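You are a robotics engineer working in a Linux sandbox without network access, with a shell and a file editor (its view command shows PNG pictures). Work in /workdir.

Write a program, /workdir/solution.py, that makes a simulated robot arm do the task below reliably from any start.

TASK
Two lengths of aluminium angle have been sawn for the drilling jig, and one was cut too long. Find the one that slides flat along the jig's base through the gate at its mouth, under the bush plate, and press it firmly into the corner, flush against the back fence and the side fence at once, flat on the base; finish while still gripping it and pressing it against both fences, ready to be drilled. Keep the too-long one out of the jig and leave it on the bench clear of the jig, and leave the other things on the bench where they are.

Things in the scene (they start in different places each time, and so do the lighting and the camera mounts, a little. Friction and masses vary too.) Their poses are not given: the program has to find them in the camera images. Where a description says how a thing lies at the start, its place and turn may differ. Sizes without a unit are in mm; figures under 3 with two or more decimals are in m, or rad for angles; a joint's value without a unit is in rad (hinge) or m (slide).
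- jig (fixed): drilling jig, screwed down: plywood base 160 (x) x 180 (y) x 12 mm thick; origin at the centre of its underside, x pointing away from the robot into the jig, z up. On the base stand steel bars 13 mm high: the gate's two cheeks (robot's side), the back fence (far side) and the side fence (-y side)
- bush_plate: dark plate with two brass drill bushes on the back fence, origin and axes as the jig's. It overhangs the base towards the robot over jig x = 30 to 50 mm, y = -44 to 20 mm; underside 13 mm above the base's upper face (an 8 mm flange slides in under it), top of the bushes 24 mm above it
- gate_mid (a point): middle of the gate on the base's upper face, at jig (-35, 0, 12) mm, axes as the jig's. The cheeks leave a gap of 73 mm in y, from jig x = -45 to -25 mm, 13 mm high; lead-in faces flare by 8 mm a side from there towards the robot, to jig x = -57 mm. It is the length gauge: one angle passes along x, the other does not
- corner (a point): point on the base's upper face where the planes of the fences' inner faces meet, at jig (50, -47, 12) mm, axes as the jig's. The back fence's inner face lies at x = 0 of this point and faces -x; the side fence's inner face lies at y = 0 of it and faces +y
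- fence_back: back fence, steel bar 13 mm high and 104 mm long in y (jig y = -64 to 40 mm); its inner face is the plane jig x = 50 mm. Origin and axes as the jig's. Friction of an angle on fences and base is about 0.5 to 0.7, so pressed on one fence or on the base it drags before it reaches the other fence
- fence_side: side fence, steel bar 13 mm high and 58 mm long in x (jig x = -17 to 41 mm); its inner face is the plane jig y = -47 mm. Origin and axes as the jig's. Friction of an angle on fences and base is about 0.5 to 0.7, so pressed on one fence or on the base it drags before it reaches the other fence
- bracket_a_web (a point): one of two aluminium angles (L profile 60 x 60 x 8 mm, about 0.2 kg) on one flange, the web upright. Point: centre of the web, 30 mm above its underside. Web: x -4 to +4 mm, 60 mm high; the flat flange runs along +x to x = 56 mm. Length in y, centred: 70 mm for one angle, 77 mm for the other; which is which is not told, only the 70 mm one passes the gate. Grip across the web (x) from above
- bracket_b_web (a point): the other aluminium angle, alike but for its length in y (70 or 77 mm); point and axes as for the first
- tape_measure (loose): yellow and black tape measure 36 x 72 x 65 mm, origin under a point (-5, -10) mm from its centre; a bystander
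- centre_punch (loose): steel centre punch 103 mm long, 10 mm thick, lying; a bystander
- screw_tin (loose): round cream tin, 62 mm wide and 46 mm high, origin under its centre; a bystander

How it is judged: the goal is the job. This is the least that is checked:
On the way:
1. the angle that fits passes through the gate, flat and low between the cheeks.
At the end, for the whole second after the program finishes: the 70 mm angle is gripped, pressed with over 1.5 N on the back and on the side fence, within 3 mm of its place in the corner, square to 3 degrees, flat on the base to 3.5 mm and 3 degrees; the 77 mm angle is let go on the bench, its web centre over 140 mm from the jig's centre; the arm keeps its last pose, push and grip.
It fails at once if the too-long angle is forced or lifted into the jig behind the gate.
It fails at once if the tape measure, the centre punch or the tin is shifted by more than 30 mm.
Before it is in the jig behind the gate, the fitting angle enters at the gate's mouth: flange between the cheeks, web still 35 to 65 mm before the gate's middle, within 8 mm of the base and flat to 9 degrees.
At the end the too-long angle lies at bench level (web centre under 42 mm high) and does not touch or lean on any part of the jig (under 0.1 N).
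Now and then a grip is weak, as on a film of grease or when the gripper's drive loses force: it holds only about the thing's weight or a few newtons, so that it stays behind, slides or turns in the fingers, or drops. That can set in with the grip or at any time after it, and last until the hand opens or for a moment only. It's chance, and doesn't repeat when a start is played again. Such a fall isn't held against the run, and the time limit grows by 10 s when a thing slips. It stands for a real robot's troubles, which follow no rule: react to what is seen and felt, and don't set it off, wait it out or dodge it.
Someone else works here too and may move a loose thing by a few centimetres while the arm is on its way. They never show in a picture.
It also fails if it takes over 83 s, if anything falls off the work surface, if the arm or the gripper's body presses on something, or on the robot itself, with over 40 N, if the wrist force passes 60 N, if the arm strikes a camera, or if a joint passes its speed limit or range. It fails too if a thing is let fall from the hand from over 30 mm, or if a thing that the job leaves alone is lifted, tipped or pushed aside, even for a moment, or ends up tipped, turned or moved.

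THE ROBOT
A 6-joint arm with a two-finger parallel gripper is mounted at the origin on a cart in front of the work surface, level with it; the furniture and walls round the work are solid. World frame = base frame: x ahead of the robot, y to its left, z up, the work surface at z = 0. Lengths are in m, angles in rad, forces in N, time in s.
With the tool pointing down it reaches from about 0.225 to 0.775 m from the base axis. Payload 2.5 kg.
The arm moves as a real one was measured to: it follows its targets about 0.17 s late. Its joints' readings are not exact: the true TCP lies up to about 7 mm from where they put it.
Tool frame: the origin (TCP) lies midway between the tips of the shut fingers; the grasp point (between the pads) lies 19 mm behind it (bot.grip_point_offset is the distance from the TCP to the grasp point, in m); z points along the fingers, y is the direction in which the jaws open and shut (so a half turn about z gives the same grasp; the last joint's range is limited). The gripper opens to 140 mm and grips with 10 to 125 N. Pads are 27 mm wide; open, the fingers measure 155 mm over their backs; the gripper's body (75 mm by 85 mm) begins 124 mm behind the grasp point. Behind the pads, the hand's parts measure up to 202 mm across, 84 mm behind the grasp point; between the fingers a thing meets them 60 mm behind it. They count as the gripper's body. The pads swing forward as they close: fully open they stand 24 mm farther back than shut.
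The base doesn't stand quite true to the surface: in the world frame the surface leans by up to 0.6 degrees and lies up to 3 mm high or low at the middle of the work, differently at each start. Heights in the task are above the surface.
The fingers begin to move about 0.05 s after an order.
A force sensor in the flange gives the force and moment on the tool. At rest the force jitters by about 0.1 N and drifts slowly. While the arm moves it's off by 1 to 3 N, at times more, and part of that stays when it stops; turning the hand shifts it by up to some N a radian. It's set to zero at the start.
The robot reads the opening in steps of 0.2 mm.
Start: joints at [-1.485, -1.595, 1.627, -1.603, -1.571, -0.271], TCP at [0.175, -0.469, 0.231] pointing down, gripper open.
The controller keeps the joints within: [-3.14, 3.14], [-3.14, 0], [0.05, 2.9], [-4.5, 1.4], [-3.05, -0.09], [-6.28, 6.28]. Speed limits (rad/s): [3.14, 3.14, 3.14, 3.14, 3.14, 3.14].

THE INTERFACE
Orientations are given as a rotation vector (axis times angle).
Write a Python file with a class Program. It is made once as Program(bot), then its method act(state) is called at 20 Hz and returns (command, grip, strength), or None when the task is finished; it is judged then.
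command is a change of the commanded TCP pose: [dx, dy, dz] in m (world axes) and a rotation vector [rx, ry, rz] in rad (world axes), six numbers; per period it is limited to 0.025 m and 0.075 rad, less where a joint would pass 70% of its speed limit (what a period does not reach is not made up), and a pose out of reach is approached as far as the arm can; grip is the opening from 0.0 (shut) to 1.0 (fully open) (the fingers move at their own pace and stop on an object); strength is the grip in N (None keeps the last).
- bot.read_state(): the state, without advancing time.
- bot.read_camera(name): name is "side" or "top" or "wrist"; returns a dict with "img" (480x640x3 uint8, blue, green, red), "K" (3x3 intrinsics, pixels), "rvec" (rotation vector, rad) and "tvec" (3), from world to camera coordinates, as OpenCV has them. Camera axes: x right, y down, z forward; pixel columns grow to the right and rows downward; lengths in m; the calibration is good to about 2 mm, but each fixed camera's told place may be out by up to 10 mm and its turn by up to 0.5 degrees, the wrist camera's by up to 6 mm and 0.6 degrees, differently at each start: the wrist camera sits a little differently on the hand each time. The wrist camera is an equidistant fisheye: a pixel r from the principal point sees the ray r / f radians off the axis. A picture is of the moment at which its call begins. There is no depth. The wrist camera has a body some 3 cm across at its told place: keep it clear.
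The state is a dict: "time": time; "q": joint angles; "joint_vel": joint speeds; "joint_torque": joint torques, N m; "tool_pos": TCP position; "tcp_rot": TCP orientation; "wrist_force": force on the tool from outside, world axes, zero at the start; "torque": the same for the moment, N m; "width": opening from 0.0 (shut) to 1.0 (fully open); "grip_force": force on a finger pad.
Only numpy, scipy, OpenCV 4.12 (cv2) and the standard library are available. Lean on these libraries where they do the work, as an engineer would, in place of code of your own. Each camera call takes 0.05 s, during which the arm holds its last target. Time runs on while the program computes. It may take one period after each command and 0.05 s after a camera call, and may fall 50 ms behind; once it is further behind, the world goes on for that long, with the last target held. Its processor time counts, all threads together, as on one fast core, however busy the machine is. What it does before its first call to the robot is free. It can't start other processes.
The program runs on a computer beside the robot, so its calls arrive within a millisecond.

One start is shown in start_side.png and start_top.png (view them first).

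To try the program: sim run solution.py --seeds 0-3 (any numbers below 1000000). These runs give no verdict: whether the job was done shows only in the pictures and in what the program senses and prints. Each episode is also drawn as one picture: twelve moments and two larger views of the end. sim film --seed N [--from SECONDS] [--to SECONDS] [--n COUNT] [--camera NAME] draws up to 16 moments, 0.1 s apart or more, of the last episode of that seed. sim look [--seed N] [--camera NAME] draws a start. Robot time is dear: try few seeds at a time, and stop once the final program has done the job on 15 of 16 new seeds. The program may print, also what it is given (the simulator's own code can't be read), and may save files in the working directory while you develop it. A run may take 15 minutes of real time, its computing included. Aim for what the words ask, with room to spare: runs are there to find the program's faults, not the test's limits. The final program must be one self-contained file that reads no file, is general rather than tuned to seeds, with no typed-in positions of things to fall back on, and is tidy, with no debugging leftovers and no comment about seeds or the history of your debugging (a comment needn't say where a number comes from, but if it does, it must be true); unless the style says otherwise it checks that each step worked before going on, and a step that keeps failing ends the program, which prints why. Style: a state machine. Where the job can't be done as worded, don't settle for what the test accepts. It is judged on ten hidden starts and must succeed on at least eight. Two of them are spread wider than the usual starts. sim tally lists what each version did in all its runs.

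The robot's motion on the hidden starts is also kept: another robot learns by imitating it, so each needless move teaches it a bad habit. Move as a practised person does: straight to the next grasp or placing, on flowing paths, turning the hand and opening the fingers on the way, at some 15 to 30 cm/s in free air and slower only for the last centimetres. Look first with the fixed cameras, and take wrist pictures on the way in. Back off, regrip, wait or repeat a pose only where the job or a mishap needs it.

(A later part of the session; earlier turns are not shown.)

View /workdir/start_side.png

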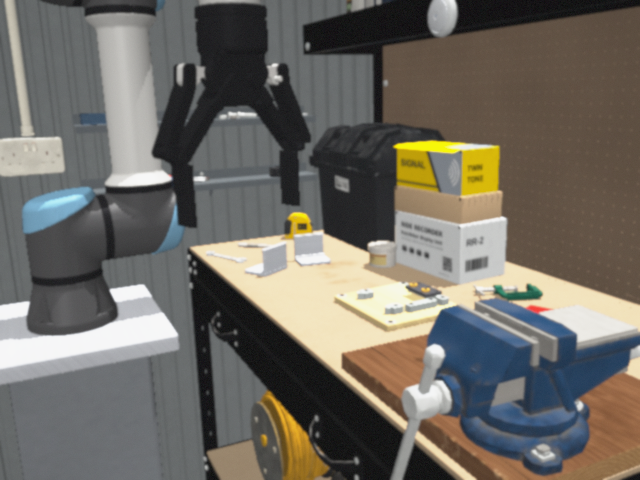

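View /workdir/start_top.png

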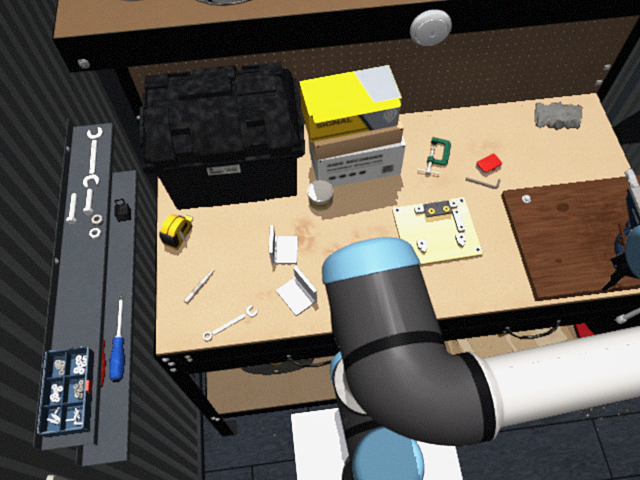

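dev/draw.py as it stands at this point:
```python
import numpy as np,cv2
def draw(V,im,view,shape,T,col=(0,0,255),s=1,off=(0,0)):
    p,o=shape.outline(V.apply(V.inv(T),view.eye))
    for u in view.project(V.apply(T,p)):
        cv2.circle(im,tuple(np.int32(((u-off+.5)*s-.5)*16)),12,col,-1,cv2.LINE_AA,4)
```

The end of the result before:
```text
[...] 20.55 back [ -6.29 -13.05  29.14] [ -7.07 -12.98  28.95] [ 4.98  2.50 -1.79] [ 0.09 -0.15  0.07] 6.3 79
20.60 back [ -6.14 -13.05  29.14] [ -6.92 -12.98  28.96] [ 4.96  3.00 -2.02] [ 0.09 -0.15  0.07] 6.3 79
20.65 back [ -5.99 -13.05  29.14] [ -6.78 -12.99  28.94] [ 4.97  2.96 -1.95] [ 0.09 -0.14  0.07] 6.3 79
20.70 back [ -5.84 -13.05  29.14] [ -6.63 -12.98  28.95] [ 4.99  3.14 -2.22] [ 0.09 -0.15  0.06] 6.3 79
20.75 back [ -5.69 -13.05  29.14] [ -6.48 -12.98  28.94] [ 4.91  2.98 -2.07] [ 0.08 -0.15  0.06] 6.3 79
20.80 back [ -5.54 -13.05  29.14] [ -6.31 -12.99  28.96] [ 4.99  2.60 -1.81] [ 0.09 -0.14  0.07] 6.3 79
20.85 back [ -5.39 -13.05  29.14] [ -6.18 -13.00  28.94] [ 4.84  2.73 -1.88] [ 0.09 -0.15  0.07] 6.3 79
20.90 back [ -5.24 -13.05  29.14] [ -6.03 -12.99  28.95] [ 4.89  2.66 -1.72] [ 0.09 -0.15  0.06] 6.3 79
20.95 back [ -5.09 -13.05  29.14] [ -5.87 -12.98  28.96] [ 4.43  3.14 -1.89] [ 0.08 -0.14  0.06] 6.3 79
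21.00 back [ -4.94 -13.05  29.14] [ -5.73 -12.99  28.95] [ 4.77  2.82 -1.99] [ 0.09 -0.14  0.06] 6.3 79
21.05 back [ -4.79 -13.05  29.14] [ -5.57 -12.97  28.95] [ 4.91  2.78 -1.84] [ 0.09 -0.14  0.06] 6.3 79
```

```bash
cd /workdir; grep -v carry /tmp/o | cut -c1-130| tail -n +231 | awk 'NR%3==0'; tail -1 /tmp/o; python3 - <<'E'
import sys;sys.path.insert(0,'dev')
import pickle,cv2,numpy as np,vis as V
from draw import draw
np.set_printoptions(precision=2,suppress=True,linewidth=200,floatmode='fixed')
log,pics,J=pickle.load(open('data/exp1.pkl','rb'))
held=np.array([[0,1,0,0],[1,0,0,0],[0,0,-1,.0177],[0,0,0,1.]]);ims={}
for i,(n,st,c) in enumerate(pics):
    if st['time']<4.5: continue
    v=V.View(c,True);H=V.pose(st['tool_pos'],st['tcp_rot'])
    fj=V.fit_shape(v,V.JIG,J,V.RESTING,(6,3,2),hidden_by=[(V.ANGLES[V.SHORT],H@held)])
    f=V.fit_shape(v,V.ANGLES[V.SHORT],H@held,np.array([3e-3,10e-3,10e-3,.1,.02,.02]),(6,3,2),hidden_by=[(V.JIG,fj.pose)])
    D=V.inv(H@held)@f.pose;E=V.inv(J)@fj.pose
    print(i,'%.2f'%st['time'],D[:3,3]*1e3,np.degrees(V.rotvec_of(D)),'%.2f %.2f'%(f.matched,f.quality),'  J',E[:3,3]*1e3,np.degrees(V.rotvec_of(E)),'%.2f %.2f'%(fj.matched,fj.quality))
    im=cv2.resize(c['img'][80:400,140:500],None,fx=1.8,fy=1.8,interpolation=cv2.INTER_CUBIC);draw(V,im,v,V.ANGLES[V.SHORT],f.pose,s=1.8,off=(140,80));draw(V,im,v,V.JIG,fj.pose,(255,0,0),s=1.8,off=(140,80));ims[i]=im
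k=list(ims)
cv2.imwrite('pics/m0.png',np.vstack([np.hstack([ims[k[0]],ims[k[22]]]),np.hstack([ims[k[-12]],ims[k[-1]]])]))
E
```

View /workdir/pics/m0.png

```text
21.20 back [ -4.34 -13.05  29.14] [ -5.16 -12.98  28.93] [ 3.79  2.79 -1.87] [0.09 0.12 0.08] 6.3 79
21.35 back [ -3.89 -13.05  29.14] [ -4.99 -12.97  28.81] [ 1.86  2.62 -1.41] [0.08 0.84 0.15] 6.3 79
21.50 back [ -3.44 -13.05  29.14] [ -4.81 -12.97  28.70] [-0.47  2.88 -0.79] [0.10 1.60 0.19] 6.3 79
21.65 back [ -2.99 -13.05  29.14] [ -4.67 -12.95  28.56] [-3.04  2.93 -0.14] [0.12 2.41 0.21] 6.3 79
21.80 back [ -2.84 -13.05  29.14] [ -4.54 -12.97  28.54] [-7.01  3.76  3.49] [0.28 3.75 0.27] 6.3 79
21.95 back [ -2.84 -13.05  29.14] [ -4.48 -12.95  28.56] [-9.12  3.73  4.68] [0.34 4.33 0.27] 6.3 80
22.10 back [ -2.84 -13.05  29.14] [ -4.47 -12.94  28.56] [-9.24  3.87  5.12] [0.38 4.46 0.28] 6.3 80
22.25 back [ -2.84 -13.05  29.14] [ -4.48 -12.96  28.56] [-9.32  4.18  5.12] [0.38 4.47 0.26] 6.3 80
22.40 back [ -2.84 -13.05  29.14] [ -4.47 -12.96  28.58] [-9.52  4.00  5.03] [0.38 4.48 0.28] 6.3 80
22.60 side2 [ -2.84 -13.35  29.14] [ -4.48 -12.94  28.56] [-9.35  4.00  4.88] [0.37 4.49 0.27] 6.3 80
22.75 side2 [ -2.84 -13.80  29.14] [ -4.48 -13.08  28.57] [-9.78  5.03  5.31] [0.69 4.57 0.28] 6.3 80
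22.90 side2 [ -2.84 -14.25  29.14] [ -4.49 -13.19  28.55] [-10.01   7.30   6.15] [1.33 4.66 0.29] 6.2 80
23.05 side2 [ -2.84 -14.70  29.14] [ -4.49 -13.37  28.55] [-10.59   8.95   7.38] [1.87 4.82 0.29] 6.3 80
23.20 side2 [ -2.84 -15.15  29.14] [ -4.48 -13.55  28.58] [-10.90  10.86   8.48] [2.59 4.99 0.22] 6.3 80
23.35 side2 [ -2.84 -15.60  29.14] [ -4.48 -13.68  28.59] [-11.59  13.38  10.09] [3.36 5.20 0.19] 6.3 80
23.50 side2 [ -2.84 -16.05  29.14] [ -4.50 -13.79  28.59] [-12.74  15.90  11.45] [4.12 5.42 0.18] 6.3 81
23.65 side2 [ -2.84 -16.50  29.14] [ -4.52 -13.90  28.59] [-13.35  17.93  12.66] [4.91 5.66 0.15] 6.3 81
23.80 side2 [ -2.84 -16.50  29.14] [ -4.52 -14.03  28.62] [-14.12  20.14  14.59] [5.61 5.87 0.12] 6.3 81
23.95 side2 [ -2.84 -16.50  29.14] [ -4.52 -14.04  28.63] [-14.22  20.75  14.55] [5.79 5.91 0.12] 6.3 81
24.10 side2 [ -2.84 -16.50  29.14] [ -4.51 -14.06  28.63] [-13.83  20.68  14.36] [5.83 5.92 0.11] 6.3 81
24.25 side2 [ -2.84 -16.50  29.14] [ -4.51 -14.05  28.64] [-13.90  20.53  14.37] [5.83 5.91 0.11] 6.3 81
24.40 side2 [ -2.84 -16.50  29.14] [ -4.51 -14.06  28.64] [-13.96  20.77  14.60] [5.82 5.91 0.12] 6.3 81
24.55 side2 [ -2.84 -16.50  29.14] [ -4.51 -14.04  28.64] [-13.84  20.70  14.28] [5.83 5.92 0.10] 6.3 81
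24.70 side2 [ -2.84 -16.50  29.14] [ -4.51 -14.05  28.63] [-14.05  20.97  14.64] [5.82 5.91 0.11] 6.3 81
24.85 side2 [ -2.84 -16.50  29.14] [ -4.51 -14.05  28.64] [-13.95  21.21  14.46] [5.82 5.91 0.11] 6.3 81
[(0, 0.15), (1, 0.4), (2, 0.65), (3, 0.9), (4, 1.15), (5, 1.4), (6, 1.65), (7, 1.9), (8, 2.15), (9, 2.4), (10, 2.65), (11, 2.9), (
[(0, 0.15), (1, 0.4), (2, 0.65), (3, 0.9), (4, 1.15), (5, 1.4), (6, 1.65), (7, 1.9), (8, 2.15), (9, 2.4), (10, 2.65), (11, 2.9), (12, 3.1), (13, 3.3), (14, 3.5), (15, 3.7), (16, 4.1), (17, 4.75), (18, 4.9), (19, 5.1), (20, 5.3), (21, 5.55), (22, 5.75), (23, 5.95), (24, 6.15), (25, 6.35), (26, 6.55), (27, 6.75), (28, 6.95), (29, 7.15), (30, 7.35), (31, 7.55), (32, 7.75), (33, 7.95), (34, 8.15), (35, 8.55), (36, 8.7), (37, 8.9), (38, 9.1), (39, 9.5), (40, 11.9), (41, 12.65), (42, 12.85), (43, 13.05), (44, 13.25), (45, 13.45), (46, 13.65), (47, 13.85), (48, 14.05), (49, 14.25), (50, 14.45), (51, 14.8), (52, 18.65), (53, 22.5), (54, 24.95)]
17 4.75 [-0.55  0.52  0.59] [-0.62  0.14  0.30] 0.51 0.96   J [-0.00  1.29 -0.11] [-0.00 -0.00 -0.87] 0.01 0.17
18 4.90 [-0.51  0.57  0.35] [-0.27  0.10  0.41] 0.51 0.96   J [ 1.90  1.53 -0.15] [-0.00 -0.00 -2.44] 0.02 0.92
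19 5.10 [-0.54  0.54  0.50] [-0.46  0.15  0.25] 0.52 0.98   J [ 1.84  1.11 -0.18] [ 0.00 -0.00 -2.58] 0.03 0.91
20 5.30 [-0.62  0.59  0.73] [-0.63  0.12  0.21] 0.51 0.97   J [ 1.07  0.95 -1.35] [-0.01 -0.02 -2.79] 0.05 0.84
21 5.55 [-0.60  0.56  0.52] [-0.48  0.09  0.25] 0.51 0.98   J [ 4.21  3.13 -0.98] [-0.02 -0.02 -0.78] 0.06 0.92
22 5.75 [-0.60  0.55  0.50] [-0.47  0.14  0.24] 0.52 0.98   J [ 5.16  2.97 -1.79] [ 0.08 -0.07 -0.12] 0.12 0.89
23 5.95 [-0.59  0.52  0.53] [-0.53  0.16  0.28] 0.52 0.98   J [ 4.82  2.04 -2.32] [ 0.09 -0.16 -0.20] 0.28 0.93
24 6.15 [-0.62  0.56  0.67] [-0.60  0.19  0.27] 0.50 0.95   J [ 4.48  2.07 -2.00] [ 0.03 -0.15 -0.15] 0.46 0.96
25 6.35 [-0.57  0.51  0.30] [-0.37  0.18  0.24] 0.50 0.95   J [ 3.96  3.10 -0.52] [ 0.25 -0.05 -0.15] 0.63 0.95
26 6.55 [-0.54  0.41  0.21] [-0.28  0.19  0.27] 0.50 0.98   J [ 3.60  3.01 -0.05] [ 0.24 -0.14 -0.09] 0.90 0.93
27 6.75 [-0.55  0.42  0.33] [-0.39  0.24  0.23] 0.49 0.96   J [3.17 2.58 0.07] [ 0.23 -0.16 -0.08] 0.90 0.93
28 6.95 [-0.58  0.44  0.35] [-0.34  0.18  0.25] 0.50 0.98   J [2.71 2.25 0.41] [ 0.15 -0.09 -0.09] 0.91 0.93
29 7.15 [-0.57  0.37  0.18] [-0.41  0.11  0.33] 0.50 0.99   J [2.16 1.96 0.60] [ 0.14 -0.05 -0.09] 0.93 0.93
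30 7.35 [-0.56  0.43  0.18] [-0.22  0.11  0.38] 0.45 0.98   J [1.58 1.59 0.56] [ 0.10 -0.02 -0.05] 0.91 0.93
31 7.55 [-0.66  0.45  0.47] [-0.49  0.15  0.25] 0.50 0.98   J [1.09 1.19 0.50] [ 0.04  0.01 -0.07] 0.93 0.93
32 7.75 [-0.62  0.47  0.33] [-0.24  0.19  0.26] 0.47 0.97   J [0.60 0.86 0.42] [ 0.02  0.08 -0.04] 0.86 0.94
33 7.95 [-0.66  0.44  0.20] [-0.25  0.17  0.23] 0.52 0.99   J [0.26 0.47 0.23] [-0.02  0.04 -0.03] 0.89 0.94
34 8.15 [-0.68  0.46  0.34] [-0.37  0.20  0.17] 0.52 0.98   J [0.12 0.19 0.07] [ 0.03 -0.07 -0.00] 0.83 0.93
35 8.55 [-0.62  0.44  0.22] [-0.32  0.14  0.20] 0.50 0.98   J [ 0.08 -0.06 -0.13] [-0.11 -0.11 -0.01] 0.82 0.93
36 8.70 [-0.66  0.46  0.25] [-0.38  0.14  0.16] 0.49 1.00   J [ 0.11 -0.05 -0.26] [-0.12 -0.11 -0.02] 0.82 0.94
37 8.90 [-0.65  0.45  0.32] [-0.40  0.13  0.20] 0.50 0.99   J [-0.04  0.04 -0.37] [-0.13 -0.05 -0.02] 0.81 0.93
38 9.10 [-0.65  0.45  0.19] [-0.26  0.12  0.26] 0.51 0.98   J [-0.02  0.15 -0.37] [-0.16 -0.05  0.00] 0.81 0.93
39 9.50 [-0.66  0.67  0.34] [-0.11  0.14  0.23] 0.50 0.97   J [ 0.12  0.17 -0.32] [-0.13 -0.11 -0.01] 0.80 0.92
40 11.90 [-0.37  0.63  0.83] [-0.52 -0.12  0.10] 0.50 0.96   J [ 0.02  0.21 -0.45] [-0.19 -0.07 -0.02] 0.79 0.92
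41 12.65 [-0.64  0.66  0.34] [-0.10  0.16  0.20] 0.50 0.96   J [ 0.08  0.23 -0.25] [-0.15 -0.05 -0.03] 0.80 0.92
42 12.85 [-0.72  0.72  0.63] [-0.32  0.22  0.09] 0.50 0.96   J [ 0.13  0.26 -0.33] [-0.15 -0.07 -0.05] 0.78 0.91
43 13.05 [-0.68  0.67  0.54] [-0.26  0.19  0.16] 0.50 0.96   J [ 0.03  0.27 -0.33] [-0.18 -0.07 -0.02] 0.76 0.92
44 13.25 [-0.68  0.61  0.59] [-0.37  0.20  0.16] 0.48 0.97   J [-0.08  0.27 -0.08] [-0.21  0.04 -0.03] 0.70 0.91
45 13.45 [-0.65  0.51  0.47] [-0.44  0.14  0.18] 0.44 0.97   J [ 0.29  0.15 -0.52] [-0.10 -0.06  0.04] 0.62 0.89
46 13.65 [-0.69  0.46  0.57] [-0.34  0.12  0.19] 0.41 0.98   J [ 0.30  0.07 -0.51] [-0.03 -0.03 -0.06] 0.61 0.90
47 13.85 [-0.66  0.48  0.41] [-0.52  0.14  0.15] 0.44 0.97   J [ 0.27  0.04 -0.25] [-0.02  0.12 -0.09] 0.53 0.89
48 14.05 [-0.65  0.46  0.41] [-0.50  0.16  0.22] 0.43 0.97   J [ 0.42 -0.04 -0.58] [-0.01 -0.07 -0.08] 0.49 0.87
49 14.25 [-0.61  0.42  0.33] [-0.49  0.21  0.24] 0.34 0.96   J [ 0.30 -0.18 -0.74] [-0.20 -0.22 -0.25] 0.43 0.89
50 14.45 [-0.63  0.44  0.17] [-0.34  0.46  0.18] 0.35 0.97   J [ 0.24 -0.29 -0.42] [-0.33 -0.17 -0.26] 0.39 0.87
51 14.80 [-0.67  0.43 -0.07] [-0.10  0.14  0.17] 0.34 0.96   J [ 0.27 -0.26 -0.33] [-0.32 -0.13 -0.24] 0.38 0.86
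52 18.65 [-0.66  0.89 -0.39] [0.60 0.13 0.32] 0.35 0.98   J [ 0.05 -0.71 -0.13] [-0.30 -0.03 -0.26] 0.39 0.88
53 22.50 [-1.02  0.35 -0.01] [-0.30  0.37  0.42] 0.30 0.98   J [ 0.41 -0.28 -0.12] [-0.21 -0.11 -0.23] 0.39 0.88
54 24.95 [-0.96  0.56 -0.23] [-0.02  0.28  0.49] 0.31 0.98   J [ 0.43 -0.76 -0.18] [-0.21 -0.10 -0.25] 0.40 0.87
```

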